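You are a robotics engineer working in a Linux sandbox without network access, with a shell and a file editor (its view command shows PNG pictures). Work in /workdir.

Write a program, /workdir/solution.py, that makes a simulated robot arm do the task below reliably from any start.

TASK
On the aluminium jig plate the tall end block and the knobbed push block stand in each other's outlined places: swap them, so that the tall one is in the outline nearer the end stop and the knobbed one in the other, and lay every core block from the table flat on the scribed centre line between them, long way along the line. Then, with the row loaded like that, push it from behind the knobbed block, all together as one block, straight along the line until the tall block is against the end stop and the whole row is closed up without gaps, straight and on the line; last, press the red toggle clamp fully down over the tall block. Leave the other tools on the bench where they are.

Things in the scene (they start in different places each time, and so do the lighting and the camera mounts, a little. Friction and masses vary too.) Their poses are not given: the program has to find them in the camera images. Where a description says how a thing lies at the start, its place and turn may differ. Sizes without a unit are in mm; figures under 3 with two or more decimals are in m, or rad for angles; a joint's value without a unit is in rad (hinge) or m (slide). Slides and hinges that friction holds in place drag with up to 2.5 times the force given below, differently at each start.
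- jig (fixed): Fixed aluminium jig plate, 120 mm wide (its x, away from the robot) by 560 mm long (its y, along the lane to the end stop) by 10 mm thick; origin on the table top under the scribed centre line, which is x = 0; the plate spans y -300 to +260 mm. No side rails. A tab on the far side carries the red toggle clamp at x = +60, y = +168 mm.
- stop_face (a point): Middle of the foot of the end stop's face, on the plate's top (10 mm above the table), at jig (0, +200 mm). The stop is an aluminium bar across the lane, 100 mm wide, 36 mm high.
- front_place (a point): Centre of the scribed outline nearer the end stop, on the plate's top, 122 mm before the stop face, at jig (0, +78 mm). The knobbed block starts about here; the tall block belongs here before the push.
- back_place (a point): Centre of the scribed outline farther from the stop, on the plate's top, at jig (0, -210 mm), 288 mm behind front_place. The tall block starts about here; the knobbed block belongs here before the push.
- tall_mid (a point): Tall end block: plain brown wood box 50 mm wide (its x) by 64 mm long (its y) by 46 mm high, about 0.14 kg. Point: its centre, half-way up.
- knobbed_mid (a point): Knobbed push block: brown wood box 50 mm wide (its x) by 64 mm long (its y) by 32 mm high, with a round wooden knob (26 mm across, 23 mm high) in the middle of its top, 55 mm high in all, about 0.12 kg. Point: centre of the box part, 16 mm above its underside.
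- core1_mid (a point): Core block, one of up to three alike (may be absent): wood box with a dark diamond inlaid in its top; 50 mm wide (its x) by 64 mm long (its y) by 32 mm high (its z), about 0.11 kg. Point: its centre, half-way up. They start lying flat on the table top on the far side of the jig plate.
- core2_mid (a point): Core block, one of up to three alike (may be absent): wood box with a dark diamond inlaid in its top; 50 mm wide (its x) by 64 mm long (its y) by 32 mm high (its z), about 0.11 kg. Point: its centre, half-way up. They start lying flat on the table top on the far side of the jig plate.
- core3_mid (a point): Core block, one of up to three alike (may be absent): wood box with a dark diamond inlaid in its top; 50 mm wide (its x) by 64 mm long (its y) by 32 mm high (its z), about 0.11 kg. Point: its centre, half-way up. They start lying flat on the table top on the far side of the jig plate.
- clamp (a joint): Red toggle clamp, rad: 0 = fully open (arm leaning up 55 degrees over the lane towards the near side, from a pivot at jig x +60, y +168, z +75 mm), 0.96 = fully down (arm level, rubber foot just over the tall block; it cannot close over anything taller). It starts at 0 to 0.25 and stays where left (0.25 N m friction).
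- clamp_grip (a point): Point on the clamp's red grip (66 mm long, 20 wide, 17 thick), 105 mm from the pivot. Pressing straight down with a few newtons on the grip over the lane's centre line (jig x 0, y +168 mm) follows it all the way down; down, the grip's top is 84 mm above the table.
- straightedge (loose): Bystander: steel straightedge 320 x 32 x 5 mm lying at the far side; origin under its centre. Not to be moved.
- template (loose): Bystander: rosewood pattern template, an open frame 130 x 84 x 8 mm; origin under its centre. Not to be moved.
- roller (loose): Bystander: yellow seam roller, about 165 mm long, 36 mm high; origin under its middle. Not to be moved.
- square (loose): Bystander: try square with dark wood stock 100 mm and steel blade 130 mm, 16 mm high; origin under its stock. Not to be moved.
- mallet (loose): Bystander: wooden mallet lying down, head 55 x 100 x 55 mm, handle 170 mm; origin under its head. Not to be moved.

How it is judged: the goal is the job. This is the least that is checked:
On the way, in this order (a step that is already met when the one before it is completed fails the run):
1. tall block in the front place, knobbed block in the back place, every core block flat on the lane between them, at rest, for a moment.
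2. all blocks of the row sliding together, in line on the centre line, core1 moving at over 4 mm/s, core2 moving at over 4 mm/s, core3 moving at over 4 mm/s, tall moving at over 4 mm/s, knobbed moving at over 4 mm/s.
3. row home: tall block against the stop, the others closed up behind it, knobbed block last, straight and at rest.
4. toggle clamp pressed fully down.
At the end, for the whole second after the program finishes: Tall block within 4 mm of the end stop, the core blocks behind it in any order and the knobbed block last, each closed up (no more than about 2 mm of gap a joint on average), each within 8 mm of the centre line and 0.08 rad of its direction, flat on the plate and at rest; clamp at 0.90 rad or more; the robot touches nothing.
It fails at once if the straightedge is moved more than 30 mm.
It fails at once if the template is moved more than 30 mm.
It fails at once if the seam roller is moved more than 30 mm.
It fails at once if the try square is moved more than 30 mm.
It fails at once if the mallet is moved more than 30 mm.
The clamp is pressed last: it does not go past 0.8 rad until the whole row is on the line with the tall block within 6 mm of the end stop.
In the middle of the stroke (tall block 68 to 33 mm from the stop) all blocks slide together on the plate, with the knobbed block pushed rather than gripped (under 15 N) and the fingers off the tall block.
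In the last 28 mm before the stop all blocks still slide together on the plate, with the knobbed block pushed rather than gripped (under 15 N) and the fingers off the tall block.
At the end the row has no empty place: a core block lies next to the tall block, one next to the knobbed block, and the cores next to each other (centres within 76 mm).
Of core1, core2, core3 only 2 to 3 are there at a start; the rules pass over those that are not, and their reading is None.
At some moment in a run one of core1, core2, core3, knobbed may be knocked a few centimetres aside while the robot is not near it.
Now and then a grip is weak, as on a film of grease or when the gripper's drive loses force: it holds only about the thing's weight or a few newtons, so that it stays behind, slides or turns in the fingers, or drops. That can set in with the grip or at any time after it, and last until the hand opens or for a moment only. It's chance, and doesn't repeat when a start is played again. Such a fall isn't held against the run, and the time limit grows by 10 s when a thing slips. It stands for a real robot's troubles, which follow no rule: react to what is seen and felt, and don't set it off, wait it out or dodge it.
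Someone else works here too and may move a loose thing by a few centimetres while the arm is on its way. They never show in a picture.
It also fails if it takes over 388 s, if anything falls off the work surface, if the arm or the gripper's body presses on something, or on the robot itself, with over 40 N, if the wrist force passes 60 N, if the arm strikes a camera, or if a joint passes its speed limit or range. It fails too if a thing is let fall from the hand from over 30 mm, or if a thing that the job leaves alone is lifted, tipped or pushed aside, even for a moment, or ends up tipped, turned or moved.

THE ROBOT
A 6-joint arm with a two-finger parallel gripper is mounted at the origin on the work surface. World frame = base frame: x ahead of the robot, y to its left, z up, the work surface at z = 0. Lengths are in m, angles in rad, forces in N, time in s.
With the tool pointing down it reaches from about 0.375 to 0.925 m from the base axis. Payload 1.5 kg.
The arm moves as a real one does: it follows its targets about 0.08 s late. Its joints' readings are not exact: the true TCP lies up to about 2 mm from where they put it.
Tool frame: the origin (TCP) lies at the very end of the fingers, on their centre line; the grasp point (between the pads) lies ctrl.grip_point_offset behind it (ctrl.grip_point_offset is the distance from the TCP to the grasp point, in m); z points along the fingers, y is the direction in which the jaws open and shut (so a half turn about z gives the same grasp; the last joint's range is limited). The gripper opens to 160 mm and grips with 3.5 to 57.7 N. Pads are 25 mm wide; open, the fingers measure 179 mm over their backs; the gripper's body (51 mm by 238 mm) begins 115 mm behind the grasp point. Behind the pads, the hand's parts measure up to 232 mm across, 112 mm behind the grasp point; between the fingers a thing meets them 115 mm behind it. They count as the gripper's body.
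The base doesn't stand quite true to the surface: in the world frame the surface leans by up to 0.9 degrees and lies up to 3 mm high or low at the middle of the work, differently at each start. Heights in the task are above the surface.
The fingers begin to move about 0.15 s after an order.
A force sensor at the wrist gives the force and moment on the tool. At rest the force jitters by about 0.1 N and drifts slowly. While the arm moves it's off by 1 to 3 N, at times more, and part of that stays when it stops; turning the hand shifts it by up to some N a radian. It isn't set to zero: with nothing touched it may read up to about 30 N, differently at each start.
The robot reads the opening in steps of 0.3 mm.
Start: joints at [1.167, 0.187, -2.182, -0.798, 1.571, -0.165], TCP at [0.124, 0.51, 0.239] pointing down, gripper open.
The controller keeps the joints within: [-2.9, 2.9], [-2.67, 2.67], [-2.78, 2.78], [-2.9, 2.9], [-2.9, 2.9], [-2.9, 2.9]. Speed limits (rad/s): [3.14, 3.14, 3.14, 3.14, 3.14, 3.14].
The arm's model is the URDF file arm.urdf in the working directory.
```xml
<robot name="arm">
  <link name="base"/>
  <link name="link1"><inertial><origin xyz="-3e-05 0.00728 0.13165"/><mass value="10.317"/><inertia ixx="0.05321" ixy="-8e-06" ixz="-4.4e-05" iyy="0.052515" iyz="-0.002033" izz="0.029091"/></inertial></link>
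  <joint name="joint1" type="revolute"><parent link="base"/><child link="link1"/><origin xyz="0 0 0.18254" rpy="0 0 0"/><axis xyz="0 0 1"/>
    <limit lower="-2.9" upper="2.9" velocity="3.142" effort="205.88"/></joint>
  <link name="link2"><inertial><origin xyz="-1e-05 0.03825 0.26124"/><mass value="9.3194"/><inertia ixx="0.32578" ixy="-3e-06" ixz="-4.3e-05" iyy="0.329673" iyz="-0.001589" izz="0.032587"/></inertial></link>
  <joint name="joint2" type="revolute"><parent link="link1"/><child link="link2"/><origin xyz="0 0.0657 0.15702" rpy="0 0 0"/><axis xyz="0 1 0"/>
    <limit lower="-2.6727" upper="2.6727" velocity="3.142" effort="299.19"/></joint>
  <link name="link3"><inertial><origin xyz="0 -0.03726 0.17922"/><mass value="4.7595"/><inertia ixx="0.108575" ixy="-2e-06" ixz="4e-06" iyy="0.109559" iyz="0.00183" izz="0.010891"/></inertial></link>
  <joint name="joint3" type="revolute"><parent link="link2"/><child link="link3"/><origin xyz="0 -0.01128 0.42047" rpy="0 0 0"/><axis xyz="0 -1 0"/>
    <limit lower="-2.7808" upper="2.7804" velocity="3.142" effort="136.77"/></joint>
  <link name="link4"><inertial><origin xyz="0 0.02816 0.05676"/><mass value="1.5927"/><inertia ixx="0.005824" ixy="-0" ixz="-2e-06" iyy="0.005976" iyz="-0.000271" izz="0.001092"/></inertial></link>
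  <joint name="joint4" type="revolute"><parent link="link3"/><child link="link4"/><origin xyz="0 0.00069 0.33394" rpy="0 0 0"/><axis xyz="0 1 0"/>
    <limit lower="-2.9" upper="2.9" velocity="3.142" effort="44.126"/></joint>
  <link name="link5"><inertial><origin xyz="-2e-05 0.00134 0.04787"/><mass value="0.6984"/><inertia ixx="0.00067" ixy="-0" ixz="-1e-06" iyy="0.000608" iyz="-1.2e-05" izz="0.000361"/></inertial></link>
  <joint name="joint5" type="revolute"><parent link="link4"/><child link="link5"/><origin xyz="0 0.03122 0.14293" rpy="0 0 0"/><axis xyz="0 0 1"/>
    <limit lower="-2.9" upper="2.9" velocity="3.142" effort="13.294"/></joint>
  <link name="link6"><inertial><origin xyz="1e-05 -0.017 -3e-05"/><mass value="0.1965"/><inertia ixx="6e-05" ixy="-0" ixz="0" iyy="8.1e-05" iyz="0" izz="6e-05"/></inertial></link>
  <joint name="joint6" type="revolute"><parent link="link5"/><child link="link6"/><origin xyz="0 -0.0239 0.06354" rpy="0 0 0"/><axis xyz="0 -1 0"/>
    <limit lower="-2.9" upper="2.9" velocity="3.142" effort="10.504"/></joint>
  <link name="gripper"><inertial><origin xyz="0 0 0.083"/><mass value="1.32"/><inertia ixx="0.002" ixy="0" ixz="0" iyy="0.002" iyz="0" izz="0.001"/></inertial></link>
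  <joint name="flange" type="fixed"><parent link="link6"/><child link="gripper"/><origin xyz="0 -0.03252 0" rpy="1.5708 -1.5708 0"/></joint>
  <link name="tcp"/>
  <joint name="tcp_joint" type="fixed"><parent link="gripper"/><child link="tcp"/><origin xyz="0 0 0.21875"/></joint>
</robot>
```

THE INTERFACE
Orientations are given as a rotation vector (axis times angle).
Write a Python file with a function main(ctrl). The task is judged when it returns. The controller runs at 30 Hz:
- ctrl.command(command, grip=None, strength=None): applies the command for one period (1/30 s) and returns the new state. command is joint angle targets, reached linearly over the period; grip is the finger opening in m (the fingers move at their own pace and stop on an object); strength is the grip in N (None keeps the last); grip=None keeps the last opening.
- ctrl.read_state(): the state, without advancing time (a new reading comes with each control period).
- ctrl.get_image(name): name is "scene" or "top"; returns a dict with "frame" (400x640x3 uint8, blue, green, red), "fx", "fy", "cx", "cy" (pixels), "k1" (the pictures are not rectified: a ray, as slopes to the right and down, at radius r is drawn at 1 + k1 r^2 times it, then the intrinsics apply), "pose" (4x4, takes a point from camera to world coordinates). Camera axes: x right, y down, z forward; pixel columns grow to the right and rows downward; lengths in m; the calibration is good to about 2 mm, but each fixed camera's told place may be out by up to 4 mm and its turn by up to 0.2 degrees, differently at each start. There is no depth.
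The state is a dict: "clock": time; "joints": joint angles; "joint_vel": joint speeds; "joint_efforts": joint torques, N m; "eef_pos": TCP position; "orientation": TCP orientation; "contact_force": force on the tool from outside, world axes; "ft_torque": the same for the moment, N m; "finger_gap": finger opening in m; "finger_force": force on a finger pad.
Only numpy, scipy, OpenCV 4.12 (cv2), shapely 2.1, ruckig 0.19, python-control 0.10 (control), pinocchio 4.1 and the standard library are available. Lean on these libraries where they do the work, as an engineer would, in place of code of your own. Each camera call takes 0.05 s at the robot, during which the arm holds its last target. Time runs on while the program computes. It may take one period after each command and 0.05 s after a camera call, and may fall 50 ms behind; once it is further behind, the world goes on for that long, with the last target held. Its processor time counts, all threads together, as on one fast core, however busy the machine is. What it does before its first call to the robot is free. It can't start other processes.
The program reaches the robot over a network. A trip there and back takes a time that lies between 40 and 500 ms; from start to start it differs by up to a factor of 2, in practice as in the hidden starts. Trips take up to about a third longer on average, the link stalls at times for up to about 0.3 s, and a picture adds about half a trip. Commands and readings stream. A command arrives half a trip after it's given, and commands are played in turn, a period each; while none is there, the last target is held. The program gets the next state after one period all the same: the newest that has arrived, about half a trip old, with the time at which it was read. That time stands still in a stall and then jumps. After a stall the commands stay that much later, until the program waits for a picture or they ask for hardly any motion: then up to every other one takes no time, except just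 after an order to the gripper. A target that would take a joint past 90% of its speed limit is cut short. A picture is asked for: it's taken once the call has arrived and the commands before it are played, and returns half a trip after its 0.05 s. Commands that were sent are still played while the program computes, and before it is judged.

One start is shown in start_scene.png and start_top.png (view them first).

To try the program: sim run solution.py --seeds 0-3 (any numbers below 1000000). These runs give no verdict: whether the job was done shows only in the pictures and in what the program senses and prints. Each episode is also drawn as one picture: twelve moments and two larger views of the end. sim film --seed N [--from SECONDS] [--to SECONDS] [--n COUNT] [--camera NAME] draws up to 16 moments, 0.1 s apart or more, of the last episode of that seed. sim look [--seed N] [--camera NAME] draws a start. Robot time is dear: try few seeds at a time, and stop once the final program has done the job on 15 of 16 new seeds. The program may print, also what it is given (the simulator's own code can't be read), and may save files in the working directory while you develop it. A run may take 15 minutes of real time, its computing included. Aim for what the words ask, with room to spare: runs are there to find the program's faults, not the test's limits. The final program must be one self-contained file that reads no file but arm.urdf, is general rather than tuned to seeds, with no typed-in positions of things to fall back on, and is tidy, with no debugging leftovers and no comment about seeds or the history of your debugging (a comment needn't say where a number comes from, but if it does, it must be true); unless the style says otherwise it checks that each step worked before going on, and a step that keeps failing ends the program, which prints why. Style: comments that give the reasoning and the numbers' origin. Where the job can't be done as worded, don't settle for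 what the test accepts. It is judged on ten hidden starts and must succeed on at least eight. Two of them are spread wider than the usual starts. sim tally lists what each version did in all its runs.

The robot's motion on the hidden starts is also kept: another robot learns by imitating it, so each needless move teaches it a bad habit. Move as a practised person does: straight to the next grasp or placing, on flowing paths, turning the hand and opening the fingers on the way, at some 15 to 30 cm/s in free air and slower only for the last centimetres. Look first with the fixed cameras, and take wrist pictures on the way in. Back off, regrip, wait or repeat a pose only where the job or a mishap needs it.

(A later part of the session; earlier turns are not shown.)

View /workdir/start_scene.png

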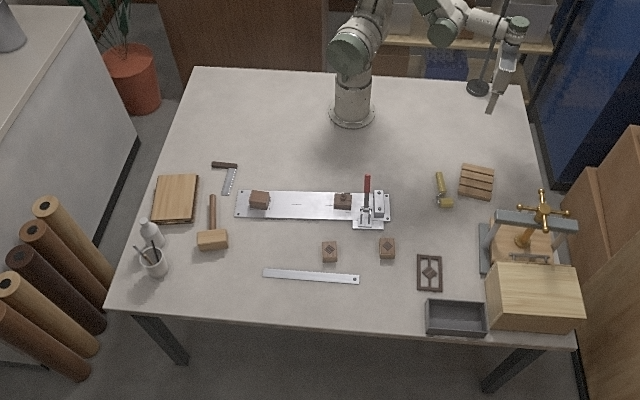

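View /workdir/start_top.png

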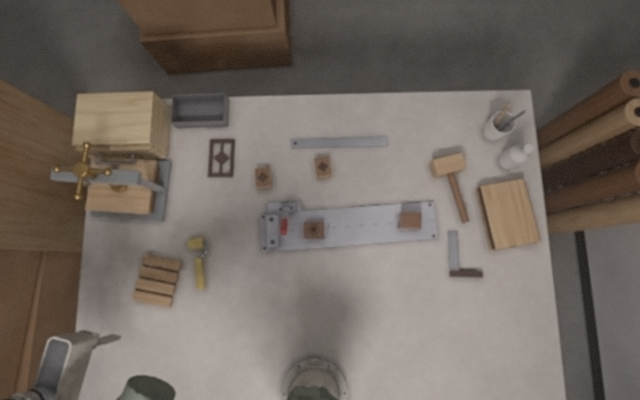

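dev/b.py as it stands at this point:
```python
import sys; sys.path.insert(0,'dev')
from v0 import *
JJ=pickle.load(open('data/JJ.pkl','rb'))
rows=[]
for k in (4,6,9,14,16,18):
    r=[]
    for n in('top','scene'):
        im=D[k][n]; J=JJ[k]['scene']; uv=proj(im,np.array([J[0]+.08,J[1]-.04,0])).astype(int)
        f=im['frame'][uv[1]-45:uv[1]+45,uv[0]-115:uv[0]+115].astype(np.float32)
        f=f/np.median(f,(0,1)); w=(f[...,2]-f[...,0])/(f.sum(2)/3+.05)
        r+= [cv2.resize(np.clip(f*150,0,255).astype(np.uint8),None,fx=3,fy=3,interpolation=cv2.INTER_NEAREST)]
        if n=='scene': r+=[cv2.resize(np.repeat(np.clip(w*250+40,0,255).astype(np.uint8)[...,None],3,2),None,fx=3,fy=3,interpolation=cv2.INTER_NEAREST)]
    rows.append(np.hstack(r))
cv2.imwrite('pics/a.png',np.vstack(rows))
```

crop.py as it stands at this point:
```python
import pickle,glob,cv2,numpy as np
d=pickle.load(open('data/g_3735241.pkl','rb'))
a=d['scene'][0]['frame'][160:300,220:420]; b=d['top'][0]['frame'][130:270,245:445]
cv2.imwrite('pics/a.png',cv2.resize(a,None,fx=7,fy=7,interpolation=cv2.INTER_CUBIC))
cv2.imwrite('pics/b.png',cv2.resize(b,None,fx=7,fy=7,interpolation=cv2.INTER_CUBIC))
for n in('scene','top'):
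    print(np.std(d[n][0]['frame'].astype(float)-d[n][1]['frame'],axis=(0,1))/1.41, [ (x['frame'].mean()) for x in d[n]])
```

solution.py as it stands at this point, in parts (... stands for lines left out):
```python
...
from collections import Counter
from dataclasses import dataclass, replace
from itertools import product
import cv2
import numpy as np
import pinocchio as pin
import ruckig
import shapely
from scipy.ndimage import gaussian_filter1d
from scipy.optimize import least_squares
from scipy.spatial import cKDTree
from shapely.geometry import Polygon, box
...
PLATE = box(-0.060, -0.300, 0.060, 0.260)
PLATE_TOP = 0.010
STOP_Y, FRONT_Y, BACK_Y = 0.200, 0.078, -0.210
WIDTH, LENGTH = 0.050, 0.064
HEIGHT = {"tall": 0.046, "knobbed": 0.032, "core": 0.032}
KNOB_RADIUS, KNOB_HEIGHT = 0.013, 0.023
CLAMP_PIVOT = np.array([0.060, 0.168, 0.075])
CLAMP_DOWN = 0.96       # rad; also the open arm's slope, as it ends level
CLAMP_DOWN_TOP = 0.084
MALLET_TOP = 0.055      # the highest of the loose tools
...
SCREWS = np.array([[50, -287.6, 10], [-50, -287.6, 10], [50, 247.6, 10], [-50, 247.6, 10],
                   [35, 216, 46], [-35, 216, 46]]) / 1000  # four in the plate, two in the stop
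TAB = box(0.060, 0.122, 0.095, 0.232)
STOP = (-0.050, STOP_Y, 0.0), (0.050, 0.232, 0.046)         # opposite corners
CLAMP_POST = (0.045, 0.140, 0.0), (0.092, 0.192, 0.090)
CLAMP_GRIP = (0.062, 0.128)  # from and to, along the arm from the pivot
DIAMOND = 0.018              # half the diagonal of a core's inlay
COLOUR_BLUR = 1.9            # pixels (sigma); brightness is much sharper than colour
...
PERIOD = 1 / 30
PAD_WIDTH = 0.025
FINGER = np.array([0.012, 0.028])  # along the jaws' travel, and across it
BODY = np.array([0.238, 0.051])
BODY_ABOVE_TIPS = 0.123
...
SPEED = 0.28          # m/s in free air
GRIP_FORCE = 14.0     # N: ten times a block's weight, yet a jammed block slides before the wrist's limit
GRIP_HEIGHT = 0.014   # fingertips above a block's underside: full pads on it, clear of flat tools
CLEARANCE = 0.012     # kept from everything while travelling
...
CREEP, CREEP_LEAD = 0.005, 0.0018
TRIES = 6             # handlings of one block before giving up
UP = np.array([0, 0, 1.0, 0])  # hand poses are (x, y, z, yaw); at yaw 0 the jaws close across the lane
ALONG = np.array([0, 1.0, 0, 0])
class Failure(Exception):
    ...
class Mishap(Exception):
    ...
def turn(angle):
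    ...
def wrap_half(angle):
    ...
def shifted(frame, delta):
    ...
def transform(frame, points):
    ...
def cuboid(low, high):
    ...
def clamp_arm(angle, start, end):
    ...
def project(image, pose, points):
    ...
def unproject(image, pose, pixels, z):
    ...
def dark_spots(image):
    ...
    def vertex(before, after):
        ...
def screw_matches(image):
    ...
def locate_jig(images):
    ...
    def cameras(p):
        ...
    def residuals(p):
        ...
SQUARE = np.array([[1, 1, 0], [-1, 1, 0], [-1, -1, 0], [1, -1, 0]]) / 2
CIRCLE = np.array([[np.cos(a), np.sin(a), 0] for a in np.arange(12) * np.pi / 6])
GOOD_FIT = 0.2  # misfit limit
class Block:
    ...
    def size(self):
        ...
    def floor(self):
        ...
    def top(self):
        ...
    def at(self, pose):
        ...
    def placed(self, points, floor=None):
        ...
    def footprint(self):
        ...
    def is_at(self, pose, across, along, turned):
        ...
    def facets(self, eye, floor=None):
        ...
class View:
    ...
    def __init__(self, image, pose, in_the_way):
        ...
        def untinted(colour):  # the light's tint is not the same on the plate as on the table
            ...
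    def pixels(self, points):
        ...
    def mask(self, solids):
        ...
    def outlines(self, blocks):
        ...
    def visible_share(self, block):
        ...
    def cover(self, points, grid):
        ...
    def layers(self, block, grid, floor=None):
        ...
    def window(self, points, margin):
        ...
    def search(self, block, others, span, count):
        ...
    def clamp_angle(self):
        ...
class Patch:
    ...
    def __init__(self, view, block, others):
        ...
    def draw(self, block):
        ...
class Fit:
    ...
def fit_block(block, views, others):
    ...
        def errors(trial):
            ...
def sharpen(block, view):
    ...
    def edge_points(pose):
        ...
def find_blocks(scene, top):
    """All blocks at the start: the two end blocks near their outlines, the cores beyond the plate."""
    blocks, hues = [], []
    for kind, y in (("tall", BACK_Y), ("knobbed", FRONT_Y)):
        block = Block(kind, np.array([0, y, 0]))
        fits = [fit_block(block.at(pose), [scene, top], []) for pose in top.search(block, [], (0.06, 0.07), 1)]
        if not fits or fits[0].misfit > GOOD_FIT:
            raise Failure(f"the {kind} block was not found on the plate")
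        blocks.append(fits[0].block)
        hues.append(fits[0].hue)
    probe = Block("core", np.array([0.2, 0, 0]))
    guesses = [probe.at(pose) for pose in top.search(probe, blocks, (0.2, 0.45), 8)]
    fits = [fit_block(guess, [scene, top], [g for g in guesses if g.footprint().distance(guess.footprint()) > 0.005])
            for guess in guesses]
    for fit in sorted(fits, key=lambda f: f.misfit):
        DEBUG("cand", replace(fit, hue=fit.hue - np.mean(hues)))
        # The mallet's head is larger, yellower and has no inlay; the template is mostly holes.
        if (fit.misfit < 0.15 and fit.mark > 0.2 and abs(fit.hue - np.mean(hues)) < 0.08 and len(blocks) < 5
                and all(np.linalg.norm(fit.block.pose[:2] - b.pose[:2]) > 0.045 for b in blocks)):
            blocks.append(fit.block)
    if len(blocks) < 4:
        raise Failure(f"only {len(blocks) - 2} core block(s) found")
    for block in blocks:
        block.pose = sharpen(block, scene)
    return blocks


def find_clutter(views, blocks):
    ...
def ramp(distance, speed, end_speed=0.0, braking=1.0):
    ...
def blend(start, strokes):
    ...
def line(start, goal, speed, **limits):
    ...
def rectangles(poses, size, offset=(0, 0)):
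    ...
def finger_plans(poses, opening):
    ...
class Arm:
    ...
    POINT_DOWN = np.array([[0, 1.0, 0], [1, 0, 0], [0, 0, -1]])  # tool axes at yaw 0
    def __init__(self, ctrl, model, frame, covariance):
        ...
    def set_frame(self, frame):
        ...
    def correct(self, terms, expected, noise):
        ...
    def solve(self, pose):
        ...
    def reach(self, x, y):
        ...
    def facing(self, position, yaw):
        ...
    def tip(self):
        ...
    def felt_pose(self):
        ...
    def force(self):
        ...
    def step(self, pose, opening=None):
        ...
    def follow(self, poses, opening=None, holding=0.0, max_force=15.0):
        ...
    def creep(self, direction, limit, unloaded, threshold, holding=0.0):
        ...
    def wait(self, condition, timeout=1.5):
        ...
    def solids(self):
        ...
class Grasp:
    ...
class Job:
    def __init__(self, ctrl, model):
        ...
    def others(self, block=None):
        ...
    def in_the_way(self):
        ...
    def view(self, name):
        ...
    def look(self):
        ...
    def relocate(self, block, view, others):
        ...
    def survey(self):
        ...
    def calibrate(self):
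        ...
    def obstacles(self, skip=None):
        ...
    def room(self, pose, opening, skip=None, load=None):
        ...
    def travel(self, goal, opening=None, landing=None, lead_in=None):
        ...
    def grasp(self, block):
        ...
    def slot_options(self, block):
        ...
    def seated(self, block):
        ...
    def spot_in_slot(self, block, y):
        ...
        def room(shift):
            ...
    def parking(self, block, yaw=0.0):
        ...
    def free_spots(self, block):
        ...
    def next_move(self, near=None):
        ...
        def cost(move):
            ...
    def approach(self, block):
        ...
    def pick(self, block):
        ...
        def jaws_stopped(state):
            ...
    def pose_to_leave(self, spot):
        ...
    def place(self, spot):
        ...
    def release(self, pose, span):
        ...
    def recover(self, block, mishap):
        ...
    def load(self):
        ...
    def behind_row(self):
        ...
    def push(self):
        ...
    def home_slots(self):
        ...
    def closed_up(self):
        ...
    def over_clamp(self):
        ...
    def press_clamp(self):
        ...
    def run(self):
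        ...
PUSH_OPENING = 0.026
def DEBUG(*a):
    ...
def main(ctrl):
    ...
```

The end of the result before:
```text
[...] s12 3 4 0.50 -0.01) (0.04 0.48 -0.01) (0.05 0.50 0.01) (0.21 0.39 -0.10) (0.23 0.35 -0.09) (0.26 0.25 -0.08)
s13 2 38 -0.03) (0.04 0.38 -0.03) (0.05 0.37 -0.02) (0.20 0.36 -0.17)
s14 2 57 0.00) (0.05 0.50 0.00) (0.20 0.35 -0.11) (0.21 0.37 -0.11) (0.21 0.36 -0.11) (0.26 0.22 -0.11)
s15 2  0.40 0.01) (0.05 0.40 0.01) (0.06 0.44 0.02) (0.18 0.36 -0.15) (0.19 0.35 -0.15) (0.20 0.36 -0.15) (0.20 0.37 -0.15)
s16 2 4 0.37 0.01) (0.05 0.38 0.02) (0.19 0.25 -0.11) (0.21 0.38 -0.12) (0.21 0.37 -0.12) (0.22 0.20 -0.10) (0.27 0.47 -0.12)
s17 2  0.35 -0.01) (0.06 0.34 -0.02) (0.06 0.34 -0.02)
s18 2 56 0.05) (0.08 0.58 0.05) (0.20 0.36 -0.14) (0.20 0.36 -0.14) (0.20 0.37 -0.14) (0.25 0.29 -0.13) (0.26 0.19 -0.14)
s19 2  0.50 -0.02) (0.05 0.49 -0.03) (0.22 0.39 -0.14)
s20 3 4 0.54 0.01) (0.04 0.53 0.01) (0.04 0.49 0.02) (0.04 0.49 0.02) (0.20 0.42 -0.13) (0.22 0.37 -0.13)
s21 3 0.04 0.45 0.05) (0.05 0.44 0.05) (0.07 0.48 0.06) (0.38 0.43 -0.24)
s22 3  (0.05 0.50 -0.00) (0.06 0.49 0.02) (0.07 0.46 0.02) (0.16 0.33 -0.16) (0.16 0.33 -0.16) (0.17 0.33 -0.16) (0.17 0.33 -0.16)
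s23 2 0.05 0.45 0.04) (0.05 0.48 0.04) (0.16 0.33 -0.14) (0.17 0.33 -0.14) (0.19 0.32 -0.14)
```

```bash
cd /workdir; sed -i 's/fit.misfit < 0.15 and fit.mark > 0.2 and abs(fit.hue - np.mean(hues)) < 0.08/fit.misfit < 0.125 and fit.mark > 0.2 and abs(fit.hue - np.mean(hues)) < 0.1/' solution.py
cat > dbg.py <<'E'
import sys, types, pickle, traceback, numpy as np
S=types.ModuleType('sol'); sys.modules['sol']=S
exec(compile(open('solution.py').read(),'solution.py','exec'),S.__dict__)
np.set_printoptions(precision=1,suppress=True,linewidth=200)
LOG={'steps':[],'looks':[],'ev':[]}; G={}
def now(): return G['c'].read_state()['clock']
def B(b): return '%s%s%s'%(b.kind[0],b.pose*1000,'' if b.seen else '?')
def DEBUG(tag,*a):
    if tag=='cand': return
    if tag in('start','look'):
        j,v=a[:2]; G['j']=j
        LOG['looks'].append(dict(t=now(),image=v.image,pose=v.pose.homogeneous,hidden=np.packbits(v.hidden),blocks=[(b.kind,b.pose.copy(),b.seen,getattr(b,'size',None)) for b in j.others()],hand=j.arm.pose.copy(),frame=j.arm.frame.homogeneous))
        print('%.1f'%now(),tag,len(LOG['looks'])-1,*[B(b) for b in j.others()],G.pop('f',''))
    elif tag=='fit': G['f']=G.get('f','')+' %.2f/%.1f'%(a[0].misfit,a[1])
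    elif tag=='relocate': print('   relocate',a[0],[(B(f.block),round(f.misfit,2),round(f.mark,2),round(f.hue,2)) for f in a[1]])
    elif tag=='kalman': G['f']=G.get('f','')+' K%s %s'%('xyz'[np.argmax(abs(a[0]))],a[1])
    else: print('%.1f'%now(),tag,*[np.round(x,4) if isinstance(x,float) else x for x in a]); LOG['ev'].append((len(LOG['steps']),tag))
S.DEBUG=DEBUG
_step=S.Arm.step
def step(self,pose,opening=None):
    _step(self,pose,opening); LOG['steps'].append((self.pose.copy(),self.felt_pose,self.force,self.state['finger_gap'],self.state['finger_force'],self.state['clock'],self.opening,self.joints.copy()))
S.Arm.step=step
def main(ctrl):
    G['c']=ctrl
    try: S.main(ctrl)
    except Exception: traceback.print_exc(file=sys.stdout)
    LOG['end']={n:ctrl.get_image(n) for n in('scene','top')}
    if 'j' in G: LOG['cams']={n:p.homogeneous for n,p in G['j'].cameras.items()}
    tag=int(abs(LOG['end']['top']['pose'][0,3])*1e7); pickle.dump(LOG,open('data/r_%d.pkl'%tag,'wb')); print('TAG',tag)
E
cat > go.sh <<'E'
sim run ${2:-dbg.py} --seeds $1 > run.log 2>&1
python - <<'P'
import re,os
t=open('run.log').read()
for part in re.split(r'(?m)^(?=seed \d+: )',t):
    m=re.match(r'seed (\d+)',part); g=re.search(r'TAG (\d+)',part)
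    if m and g and os.path.exists('data/r_%s.pkl'%g[1]): os.rename('data/r_%s.pkl'%g[1],'data/r%s.pkl'%m[1])
P
cat run.log >> all.log
E
cat > dev/pl.py <<'E'
import sys,pickle,numpy as np,cv2; sys.path.insert(0,'.')
import solution as S, pinocchio as pin
import matplotlib; matplotlib.use('Agg'); import matplotlib.pyplot as plt
L=pickle.load(open('data/r%s.pkl'%sys.argv[1],'rb')); st=L['steps']; g=lambda i:np.array([s[i] for s in st]); t=g(5)
f,a=plt.subplots(6,1,figsize=(18,14))
a[0].plot(t,g(0)[:,:3]); a[1].plot(t[1:],np.linalg.norm(np.diff(g(0)[:,:3],axis=0),axis=1)*30); a[1].plot(t[1:],abs(np.diff(g(0)[:,3]))*3); a[2].plot(t,g(2)-g(2)[0]); a[3].plot(t,g(3)*1000,t,g(4))
a[4].plot(g(1)[:,1],g(1)[:,2],'.-',ms=2); a[5].plot(g(1)[:,1],g(1)[:,0],'.-',ms=2)
for x in a:x.grid()
if len(sys.argv)>3:
    for x in a[:4]: x.set_xlim(float(sys.argv[2]),float(sys.argv[3]))
plt.tight_layout(); plt.savefig('pics/a.png',dpi=90)
T=[]
for k,l in enumerate(L['looks']):
    v=S.View(l['image'],pin.SE3(l['pose']),[]); c=v.pixels(np.array([.05,0,0])).astype(int); o=c-[95,55]; Z=2.6
    I=l['image']['frame'].copy(); h=np.unpackbits(l['hidden']).reshape(400,640)>0; I[h,0]=np.minimum(I[h,0].astype(int)+50,255)
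    I=cv2.resize(I[o[1]:o[1]+120,o[0]:o[0]+190],None,fx=Z,fy=Z,interpolation=cv2.INTER_CUBIC)
    for kind,p,seen,size in l['blocks']:
        b=S.Block(kind,p)
        if hasattr(b,'lie') : b=S.Block(kind,p,size=size)
        face=b.facets(v.pose.translation)[0][0]
        cv2.polylines(I,[((v.pixels(face)-o+.5)*Z*16-8).astype(np.int32)],True,(0,255,0) if seen else (0,0,255),1,cv2.LINE_AA,4)
    cv2.putText(I,'%d %.1f'%(k,l['t']),(5,20),0,.6,(0,255,255),2); T.append(I)
T+=[T[0]*0]*(-len(T)%4); cv2.imwrite('pics/b.png',np.vstack([np.hstack(T[i:i+4]) for i in range(0,len(T),4)]))
E
bash go.sh 3; cat run.log; python dev/pl.py 3
```

```text
seed 3: ran (69.25 s, 0.59 s of it while the program computed)
  peaks (forces smoothed over 0.04 s; joint_speed as a share of its limit): {'wrist_N': 40.52, 'joint_speed': 0.63}; upsets: ['core1 was moved 25 mm at 3.5 s', 'knobbed knocked at 34.5 s']
  printed:
    1.1 start 0 t[   3.5 -220.5   36.3] k[  6.   78.3 -73.3] c[  193.4   -35.9 -1288.4] c[ 217.1  102.9 1491.1] c[ 128.4 -207.1 1275.1] 
       relocate core [('c[  184.4   -12.6 -1276.1]?', np.float64(0.04), np.float64(0.43), np.float64(0.61)), ('c[177.5 -16.1 339.3]?', np.float64(0.22), np.float64(-0.02), np.float64(0.62))]
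    the core block is 25 mm from where it was expected
    4.1 look 1 t[   7.6 -220.3   45.2] k[  7.2  78.  -98.8] c[  182.4   -13.8 -1280.1] c[ 217.1  102.8 1495.1] c[ 128.7 -206.7 1270.7]  0.03/1.0 0.04/0.8 0.04/1.0 0.04/1.0 0.09/1.0
    5.7 gripped 0.0498 13.9923 0.018
    7.3 touched True 13.1
    9.6 look 2 t[   7.5 -220.5   42.2] k[110.6 -85.4  33. ] c[  182.3   -13.9 -1277.4] c[ 217.2  102.9 1491. ] c[ 128.5 -207.3 1271.5]  Kz 13.1 +- 1.2 0.03/0.8 0.07/1.0 0.04/1.0 0.04/1.0 0.09/1.0 Kx -0.9 +- 2.8 Ky -4.4 +- 1.2
    11.3 gripped 0.0501 13.938 0.018
    14.1 touched True 0.2
    16.5 look 3 t[  1.3  78.5 -18.1] k[105.7 -85.6  -5.1] c[  182.4   -13.7 -1280.6] c[ 217.1  102.9 1493.2] c[ 128.8 -206.7 1272. ]  Kz 0.2 +- 1.4 0.03/1.0 0.03/0.7 0.04/1.0 0.04/1.0 0.09/1.0 Kx -0.7 +- 1.4 Ky -0.8 +- 1.2
    18.3 gripped 0.0498 13.993 0.018
    20.9 touched True -0.8
    23.7 look 4 t[  1.2  78.4 -23.3] k[   0. -210.    0.]? c[  182.4   -13.9 -1284.3] c[ 217.1  102.8 1491.5] c[ 128.4 -206.5 1242.6]  Kz -0.8 +- 1.1 0.03/1.0 0.04/1.0 0.04/1.0 0.11/0.9
    25.3 gripped 0.0498 13.9834 0.018
    28.0 touched True -0.3
    30.7 look 5 t[  1.2  78.4 -23.3]? k[   1.  -211.7   17. ] c[  182.2   -13.5 -1298.8] c[ 217.1  102.8 1489.9] c[  0. -66.   0.]?  Kz -0.3 +- 1.1 0.04/1.0 0.04/1.0 0.04/1.0 Kx -0.2 +- 1.3 Ky 1.5 +- 1.2
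    32.2 gripped 0.0498 13.9946 0.018
    34.0 look 6 t[  0.4  77.9 -18.1] k[   2.4 -208.9   32.6] c[ 217.1  102.9 1491.1] c[  0.3 -71.1 -22.5]  0.03/0.9 0.05/1.0 0.03/1.0 0.06/1.0 Kx -0.1 +- 1.1 Ky -5.1 +- 2.2
    36.2 touched True -0.3
       relocate knobbed [('k[ -16.2 -142.4   -4.2]?', np.float64(0.05), np.float64(0.1), np.float64(0.63)), ('k[   -8.8  -141.7 -1394.5]?', np.float64(0.3), np.float64(-0.0), np.float64(0.63))]
    the knobbed block is 69 mm from where it was expected
    38.9 look 7 t[  0.4  77.9 -18.1]? k[ -16.  -143.4   -7. ] c[0. 6. 0.]? c[ 217.   102.8 1494.4] c[  1.5 -70.7  97.7]  Kz -0.3 +- 1.1 1.27/1.0 0.04/1.0 0.13/1.0
    41.0 look 8 t[ 0.7 78.2 -3.4] k[ -17.6 -141.9    6.4] c[ 0.5  8.2 -0.2] c[ 217.1  102.8 1492.5] c[ -0.5 -70.2  20.4]  0.04/1.0 0.05/0.8 0.04/1.0 0.03/1.0 0.04/1.0 Kx -0.2 +- 1.1 Ky -2.3 +- 1.8
    42.7 gripped 0.0498 13.9938 0.018
    44.6 touched True -0.0
    47.7 look 9 t[ 0.7 78.2 -3.4]? k[   3.1 -211.6   38.9] c[ 0.5  8.2 -0.2]? c[ 217.   102.7 1497.1] c[  0.7 -69.   17.3]  Kz -0.0 +- 0.8 0.05/1.0 0.04/1.0 0.05/1.0 Kx 2.6 +- 1.1 Ky -1.4 +- 1.2
    49.3 gripped 0.0501 13.9305 0.018
    52.7 touched True -0.2
    54.8 look 10 t[  0.8  78.4 -15.7] k[   2.2 -210.5   33.7] c[  0.4   8.3 -10. ] c[  -0.4 -140.2    1.9] c[ -0.3 -70.   12.1]  Kz -0.2 +- 1.1 0.03/1.0 0.07/1.0 0.04/1.0 0.05/1.0 0.05/1.0 Kx -0.6 +- 1.1 Ky -0.6 +- 1.7
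    58.0 sliding [ 1.8 -2.1  0.3]
    59.0 stopped True -0.0027 [ 1.9 -6.2  0.1]
    61.5 look 11 t[  0. 168.   0.]? k[  1.2 -88.6  30.9] c[  0.8 101.6  -3.4] c[ -0.5 -25.1   5.9] c[ 0.1 38.8 18.6]  0.07/1.0 0.05/1.0 0.04/1.0 0.05/1.0
    pushed True 5
    63.3 pressing [-4.5  0.1  8.7]
    66.5 pressed True 0.0804 [-10.1  -1.5  14.6]
    stopped: bumped into something
    TAG 3623696
seed 3 drawn, picture: /workdir/pics/film_28_3.png
1 run
```

View /workdir/pics/a.png

View /workdir/pics/b.png

View /workdir/pics/film_28_3.png

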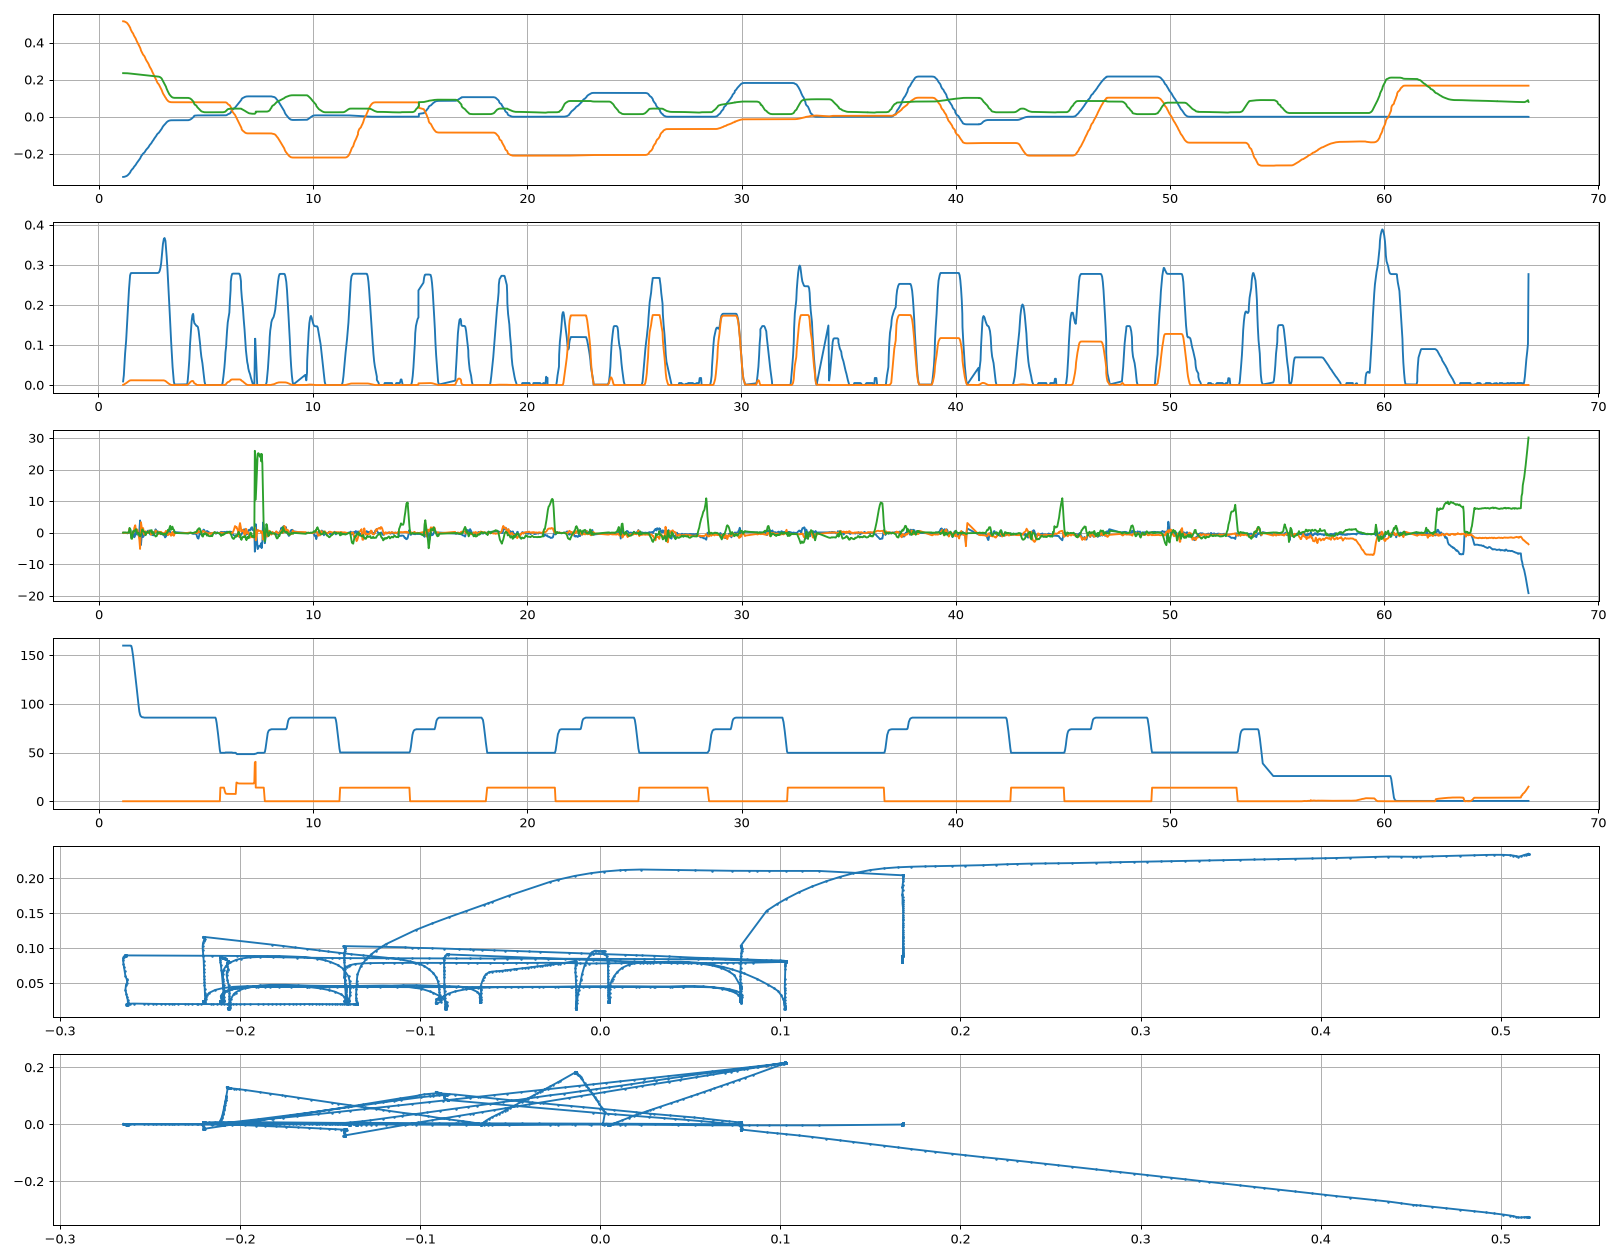

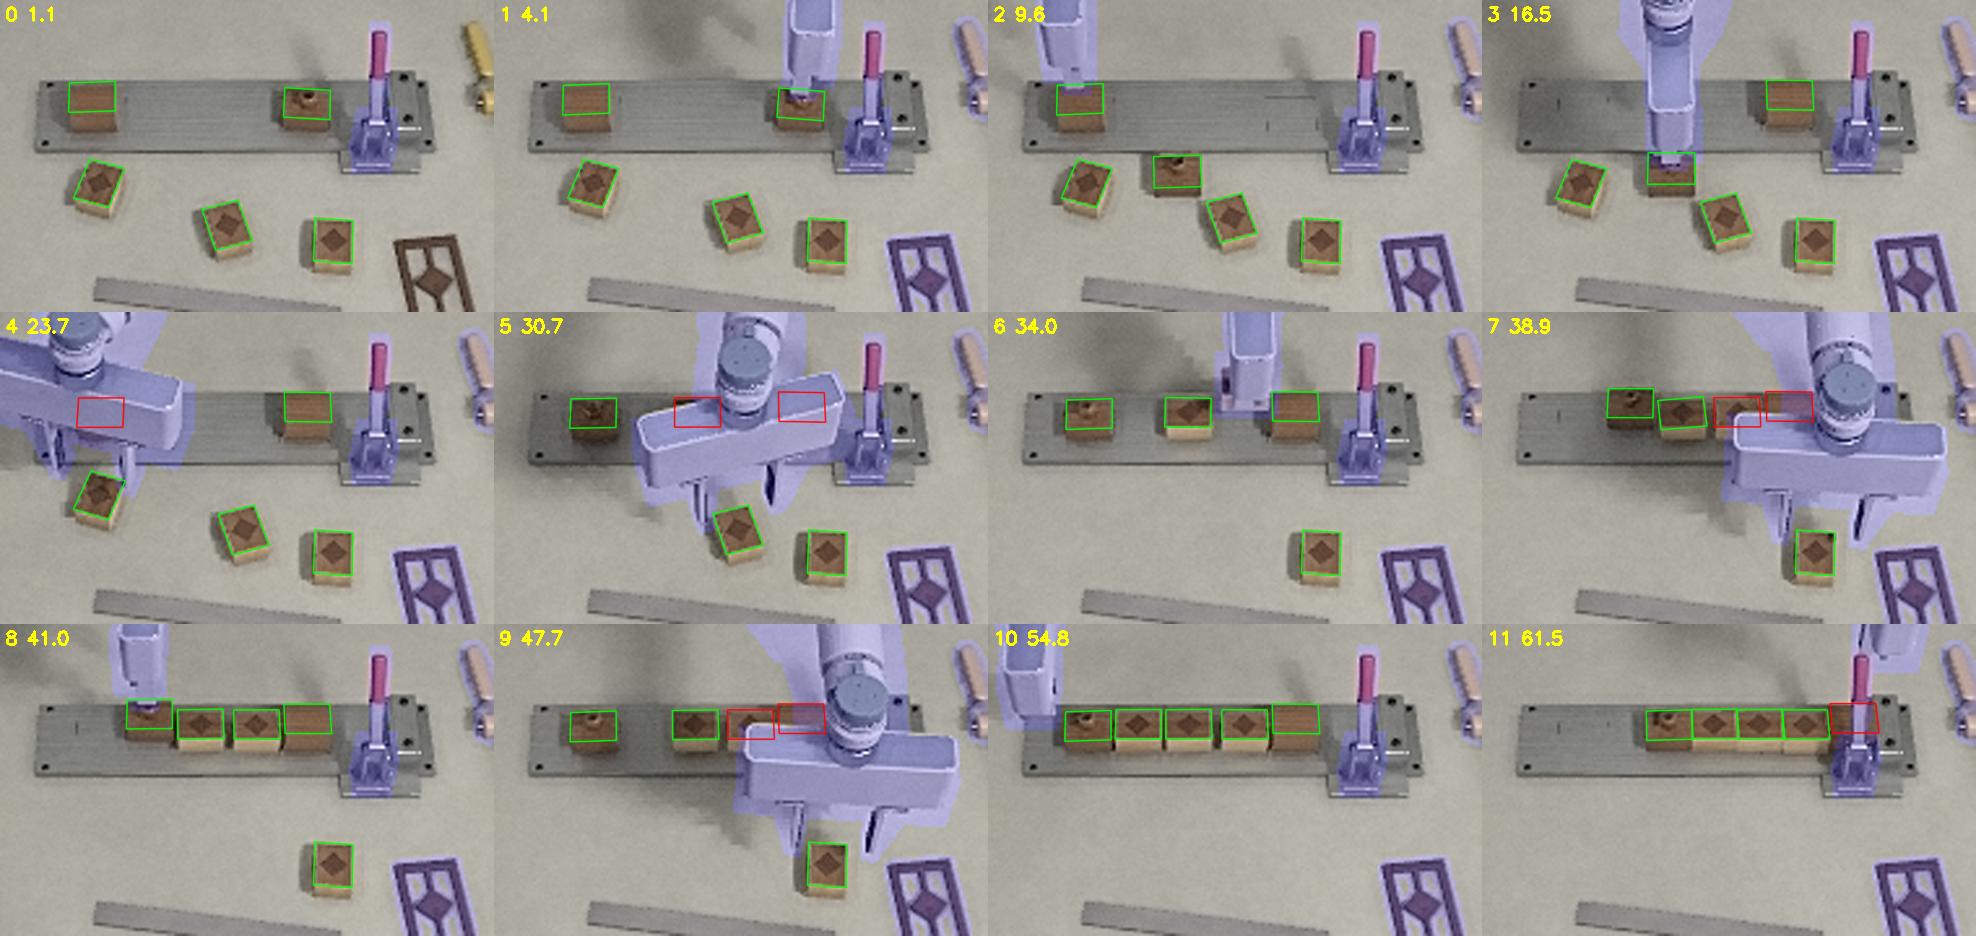

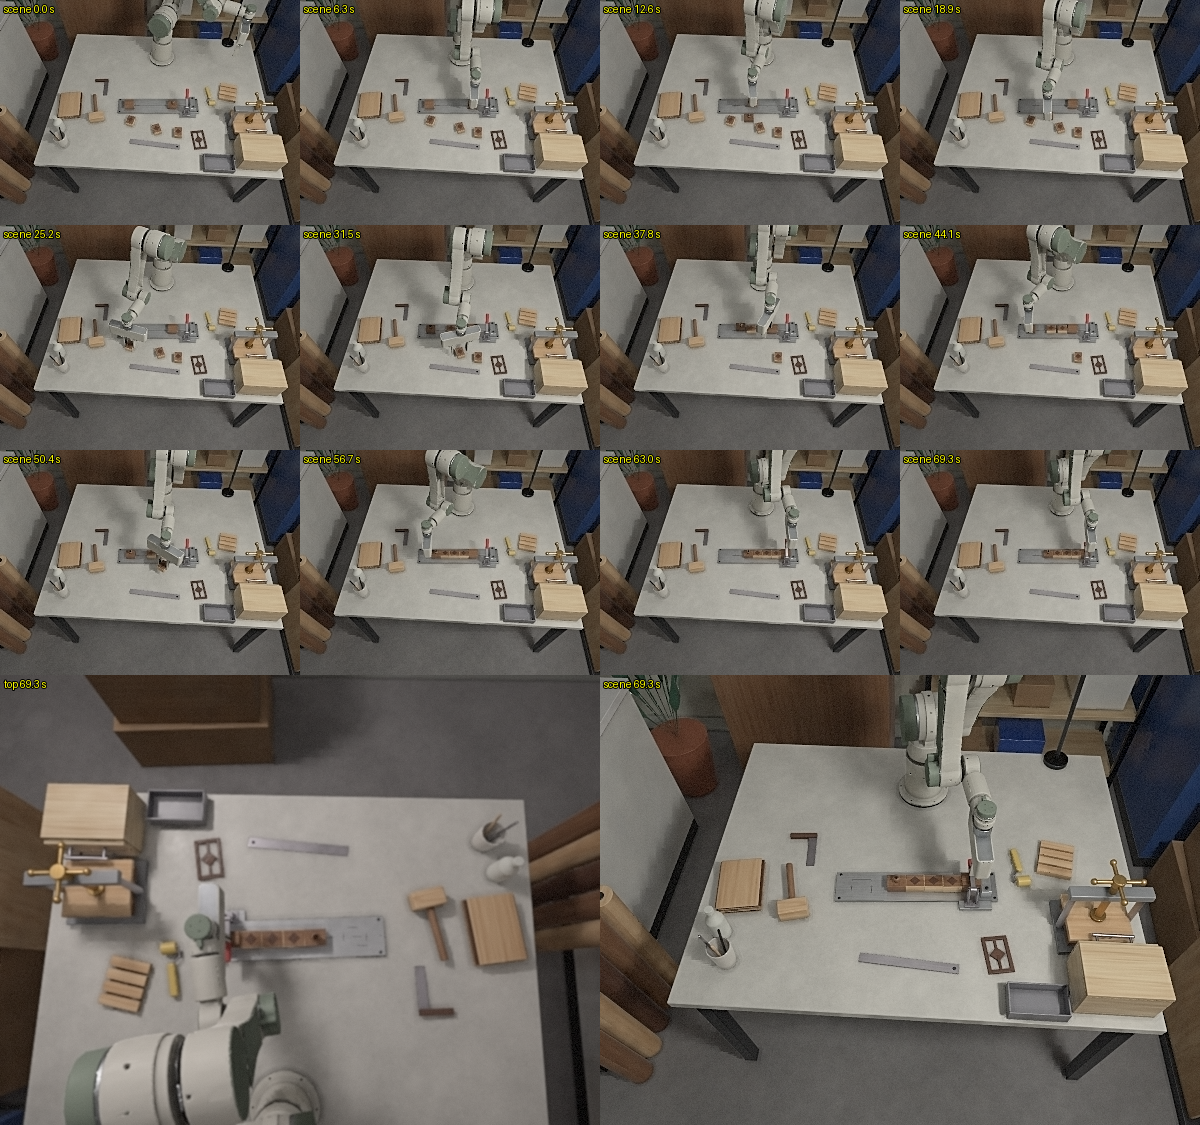

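```bash
cd /workdir; python - <<'E'
import pickle,numpy as np
np.set_printoptions(precision=1,suppress=True,linewidth=200)
L=pickle.load(open('data/r3.pkl','rb'))
for s in L['steps']:
    if 5.5<s[5]<7.9: print('%.2f'%s[5],s[0]*1000,s[1][:3]*1000,s[2]-L['steps'][0][2],'%.1f %.1f'%(s[3]*1000,s[4]))
E
sim film --seed 3 --from 5.6 --to 7.8 --n 12
```

```text
5.53 [  7.2  78.   24.  -98.8] [ 8.1 78.  24.5] [ 0.1 -0.  -0. ] 75.0 0.0
5.56 [  7.2  78.   24.  -98.8] [ 8.  78.  24.6] [-0.1 -0.1 -0.1] 68.9 0.0
5.61 [  7.2  78.   24.  -98.8] [ 8.  78.  24.6] [-0.1 -0.  -0.2] 59.0 0.0
5.64 [  7.2  78.   24.  -98.8] [ 7.9 78.  24.6] [-0.4 -0.1 -0.3] 52.5 0.0
5.67 [  7.2  78.   24.  -98.8] [ 8.  78.  24.6] [ 0.1 -0.1 -0.6] 49.8 14.0
5.70 [  7.2  78.   24.  -98.8] [ 8.1 78.  24.6] [ 0.3  0.  -1. ] 49.8 14.0
5.74 [  7.2  78.   24.  -98.8] [ 8.  78.  24.6] [-0.  -0.  -0.5] 49.8 14.0
5.78 [  7.2  78.   24.  -98.8] [ 8.  78.  24.6] [ 0.2 -0.2 -0.8] 49.8 14.0
5.80 [  7.2  78.   24.3 -98.8] [ 8.  78.  24.6] [ 0.2 -0.1 -0.5] 49.8 14.0
5.83 [  7.2  78.   25.  -98.8] [ 8.  78.  24.6] [ 0.2 -0.2 -0.6] 49.8 14.0
5.88 [  7.2  78.   26.5 -98.8] [ 7.9 78.  24.6] [ 0.2 -0.  -0.2] 49.8 10.2
5.91 [  7.4  77.7  28.6 -98.6] [ 7.9 78.  24.6] [ 0.2 -0.1 -0.2] 50.1 8.1
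5.92 [  7.8  77.   31.2 -98.2] [ 7.9 78.  24.6] [ 0.1 -0.1 -0.1] 50.1 7.8
5.96 [  8.6  75.7  34.  -97.4] [ 7.9 78.  24.6] [ 0.2 -0.1  0. ] 50.1 7.6
5.97 [  9.9  73.5  36.8 -96.1] [ 7.9 78.  24.6] [ 0.4 -0.1 -0. ] 50.1 7.6
6.00 [ 11.9  70.4  39.4 -94.3] [ 7.9 78.  24.6] [ 0.1 -0.1  0.1] 50.1 7.6
6.03 [ 14.3  66.3  41.5 -91.9] [ 7.8 78.  24.6] [ 0.3 -0.   0.2] 50.1 7.6
6.11 [ 17.4  61.3  43.  -89. ] [ 7.8 78.  24.6] [ 0.3 -0.   0.3] 50.1 7.6
6.13 [ 21.   55.4  43.7 -85.5] [ 7.7 78.  24.6] [ 0.3 -0.  -0.3] 50.1 7.6
6.17 [ 25.2  48.6  44.  -81.5] [ 7.6 78.  24.7] [ 0.2 -0.  -0.6] 50.1 7.6
6.17 [ 29.7  41.3  44.  -77.2] [ 7.5 78.  24.7] [ 0.3 -0.1 -0.8] 50.1 7.6
6.21 [ 34.4  33.6  44.  -72.6] [ 7. 78. 25.] [ 0.1 -0.3 -1.4] 50.1 7.6
6.24 [ 39.2  25.7  44.  -68. ] [ 6.4 78.  25.8] [-0.5  0.  -1.8] 49.8 7.6
6.29 [ 44.1  17.8  44.  -63.4] [ 6.  78.1 28.5] [-0.8  0.8 -2. ] 49.8 7.6
6.35 [ 48.9   9.9  44.  -58.7] [ 7.1 76.7 33.7] [-1.   2.1 -1.4] 49.8 7.6
6.38 [ 53.7   2.   44.  -54. ] [ 8.4 74.5 36.8] [-1.2  1.6 -0.8] 49.8 7.5
6.42 [ 58.6  -6.   44.  -49.4] [10.4 71.6 39.7] [-1.   1.9 -1.3] 48.8 19.3
6.45 [ 63.4 -13.9  44.  -44.7] [13.3 67.5 42.3] [-1.1  1.3 -0.7] 48.4 19.0
6.48 [ 68.3 -21.8  44.  -40.1] [16.9 62.4 44.3] [-0.6  0.7 -0.4] 48.4 18.5
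6.52 [ 73.1 -29.7  44.  -35.4] [20.9 56.9 45.7] [-0.  -1.2  0.3] 48.4 18.3
6.55 [ 78.  -37.6  44.  -30.8] [24.1 52.1 46. ] [-0.8  1.9 -0.3] 48.4 18.3
6.58 [ 82.8 -45.5  44.  -26.1] [27.2 46.3 45.4] [-1.5  3.1 -0.8] 48.4 18.2
6.62 [ 87.5 -53.2  43.7 -21.6] [31.1 38.5 44.9] [-0.8  1.8 -1.8] 48.4 18.2
6.65 [ 92.  -60.6  43.  -17.3] [35.9 30.  44.9] [-0.5  0.3 -2.3] 48.4 18.2
6.66 [ 96.1 -67.3  41.6 -13.3] [37.2 27.9 44.9] [-0.5  0.5 -2.1] 48.4 18.2
6.69 [ 99.8 -73.2  39.6  -9.8] [42.6 19.8 45.2] [ 0.2  0.9 -1.5] 48.4 18.2
6.74 [102.8 -78.2  37.1  -6.9] [50.2  7.8 45.2] [ 0.5  0.7 -1.2] 48.4 18.2
6.78 [105.3 -82.3  34.3  -4.5] [55.  -0.4 45.3] [ 1.1 -0.4 -1.5] 48.4 18.2
6.82 [107.2 -85.4  31.5  -2.7] [60.5 -9.5 45.3] [-0.1 -0.8 -1. ] 48.4 18.2
6.85 [108.6 -87.6  28.8  -1.4] [ 64.6 -16.2  45. ] [-0.7  1.2 -1.7] 48.4 18.2
6.88 [109.4 -88.9  26.4  -0.6] [ 68.9 -23.6  44.7] [-0.5  1.1 -2.4] 48.4 18.2
6.92 [109.8 -89.6  24.3  -0.2] [ 73.5 -31.8  44.6] [ 0.3 -0.2 -1.5] 48.4 18.2
6.94 [110.  -89.9  22.4  -0. ] [ 77.2 -37.9  44.6] [-0.3 -0.1 -1.6] 48.4 18.2
6.97 [110.  -89.9  20.7   0. ] [ 82.2 -45.8  44.6] [ 0.3  0.1 -1.2] 48.4 18.2
6.99 [110.  -89.9  19.3   0. ] [ 84.8 -49.7  44.6] [ 0.9 -0.2 -1.8] 48.4 18.2
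7.03 [110.  -89.9  18.2   0. ] [ 89.8 -57.3  44.5] [ 1. -1. -1.] 48.4 18.2
7.08 [110.  -89.9  17.3   0. ] [ 96.9 -68.1  43.3] [ 0.8 -1.5  0.1] 48.4 18.2
7.11 [110.  -89.9  16.7   0. ] [100.9 -74.3  41.7] [ 1.6 -1.1 -0.2] 48.4 18.2
7.15 [110.  -89.9  16.3   0. ] [104.6 -80.6  38.5] [ 1.7 -1.4 -1.3] 48.4 18.2
7.18 [110.  -89.9  16.1   0. ] [106.6 -84.3  35.3] [ 0.8 -1.4 -1. ] 48.4 18.2
7.22 [110.  -89.9  16.1   0. ] [107.6 -86.9  31.8] [ 1.  -1.6 -1.4] 48.4 18.2
7.25 [110.  -89.9  16.1   0. ] [107.9 -88.4  28.2] [ 1.  -0.9 -1.4] 48.4 18.5
7.28 [110.  -89.9  16.1   0. ] [109.7 -89.6  27.6] [-6.   1.7 26. ] 48.8 39.8
7.31 [110.  -89.9  19.9   0. ] [112.4 -90.8  27.5] [-3.7  0.3 23.2] 48.8 40.6
7.32 [110.  -89.9  23.8   0. ] [112.9 -90.9  27.3] [ 2.7 -2.4 10.5] 48.8 14.0
7.32 [110.  -89.9  27.6   0. ] [112.9 -90.9  27.3] [ 2.7 -2.4 10.5] 48.8 14.0
7.41 [110.  -89.9  27.6   0. ] [113.7 -91.2  23.8] [-5.2  0.9 25. ] 49.8 14.0
7.44 [110.  -89.9  27.6   0. ] [114.1 -91.3  23.2] [-4.7  0.7 25.2] 49.8 14.0
7.47 [110.  -89.9  27.6   0. ] [114.2 -91.3  22.4] [-4.2  0.6 24.9] 49.8 14.0
7.51 [110.  -89.9  27.6   0. ] [114.2 -91.4  21.9] [-4.1  0.6 24.1] 49.8 14.0
7.54 [110.  -89.9  27.6   0. ] [114.2 -91.4  21.6] [-4.4  0.5 24.8] 49.8 14.0
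7.58 [110.  -89.9  27.6   0. ] [114.2 -91.4  21.5] [-3.3 -0.  22.6] 49.8 14.0
7.59 [110.  -89.9  27.6   0. ] [114.2 -91.4  21.4] [-4.9  0.4 25. ] 49.8 14.0
7.62 [110.  -89.9  27.6   0. ] [114.2 -91.4  21.5] [-2.9 -0.  22. ] 49.8 14.0
7.66 [110.  -89.9  27.6   0. ] [113.9 -91.2  21.5] [ 3.2 -2.2 10.4] 49.8 14.0
7.69 [110.  -89.9  27.6   0. ] [111.7 -90.4  21.7] [ 2.2 -0.9  0.6] 49.8 14.0
7.74 [110.  -89.9  27.6   0. ] [107.5 -88.6  23.5] [-3.3  0.7 -2.8] 50.5 0.0
7.78 [110.  -89.9  27.6   0. ] [108.4 -88.4  26.4] [-1.7  0.  -0.2] 54.2 0.0
7.82 [110.  -89.9  27.7   0. ] [110.7 -89.2  29.2] [ 1.3 -0.3  2.7] 61.0 0.0
7.85 [110.  -89.9  27.9   0. ] [110.6 -89.8  29.3] [ 0.6 -1.2  1.9] 66.8 0.0
7.88 [110.  -89.9  28.6   0. ] [109.8 -89.8  28.5] [-0.3 -1.2  0.1] 69.9 0.0
picture: /workdir/pics/part_0_3.png
```

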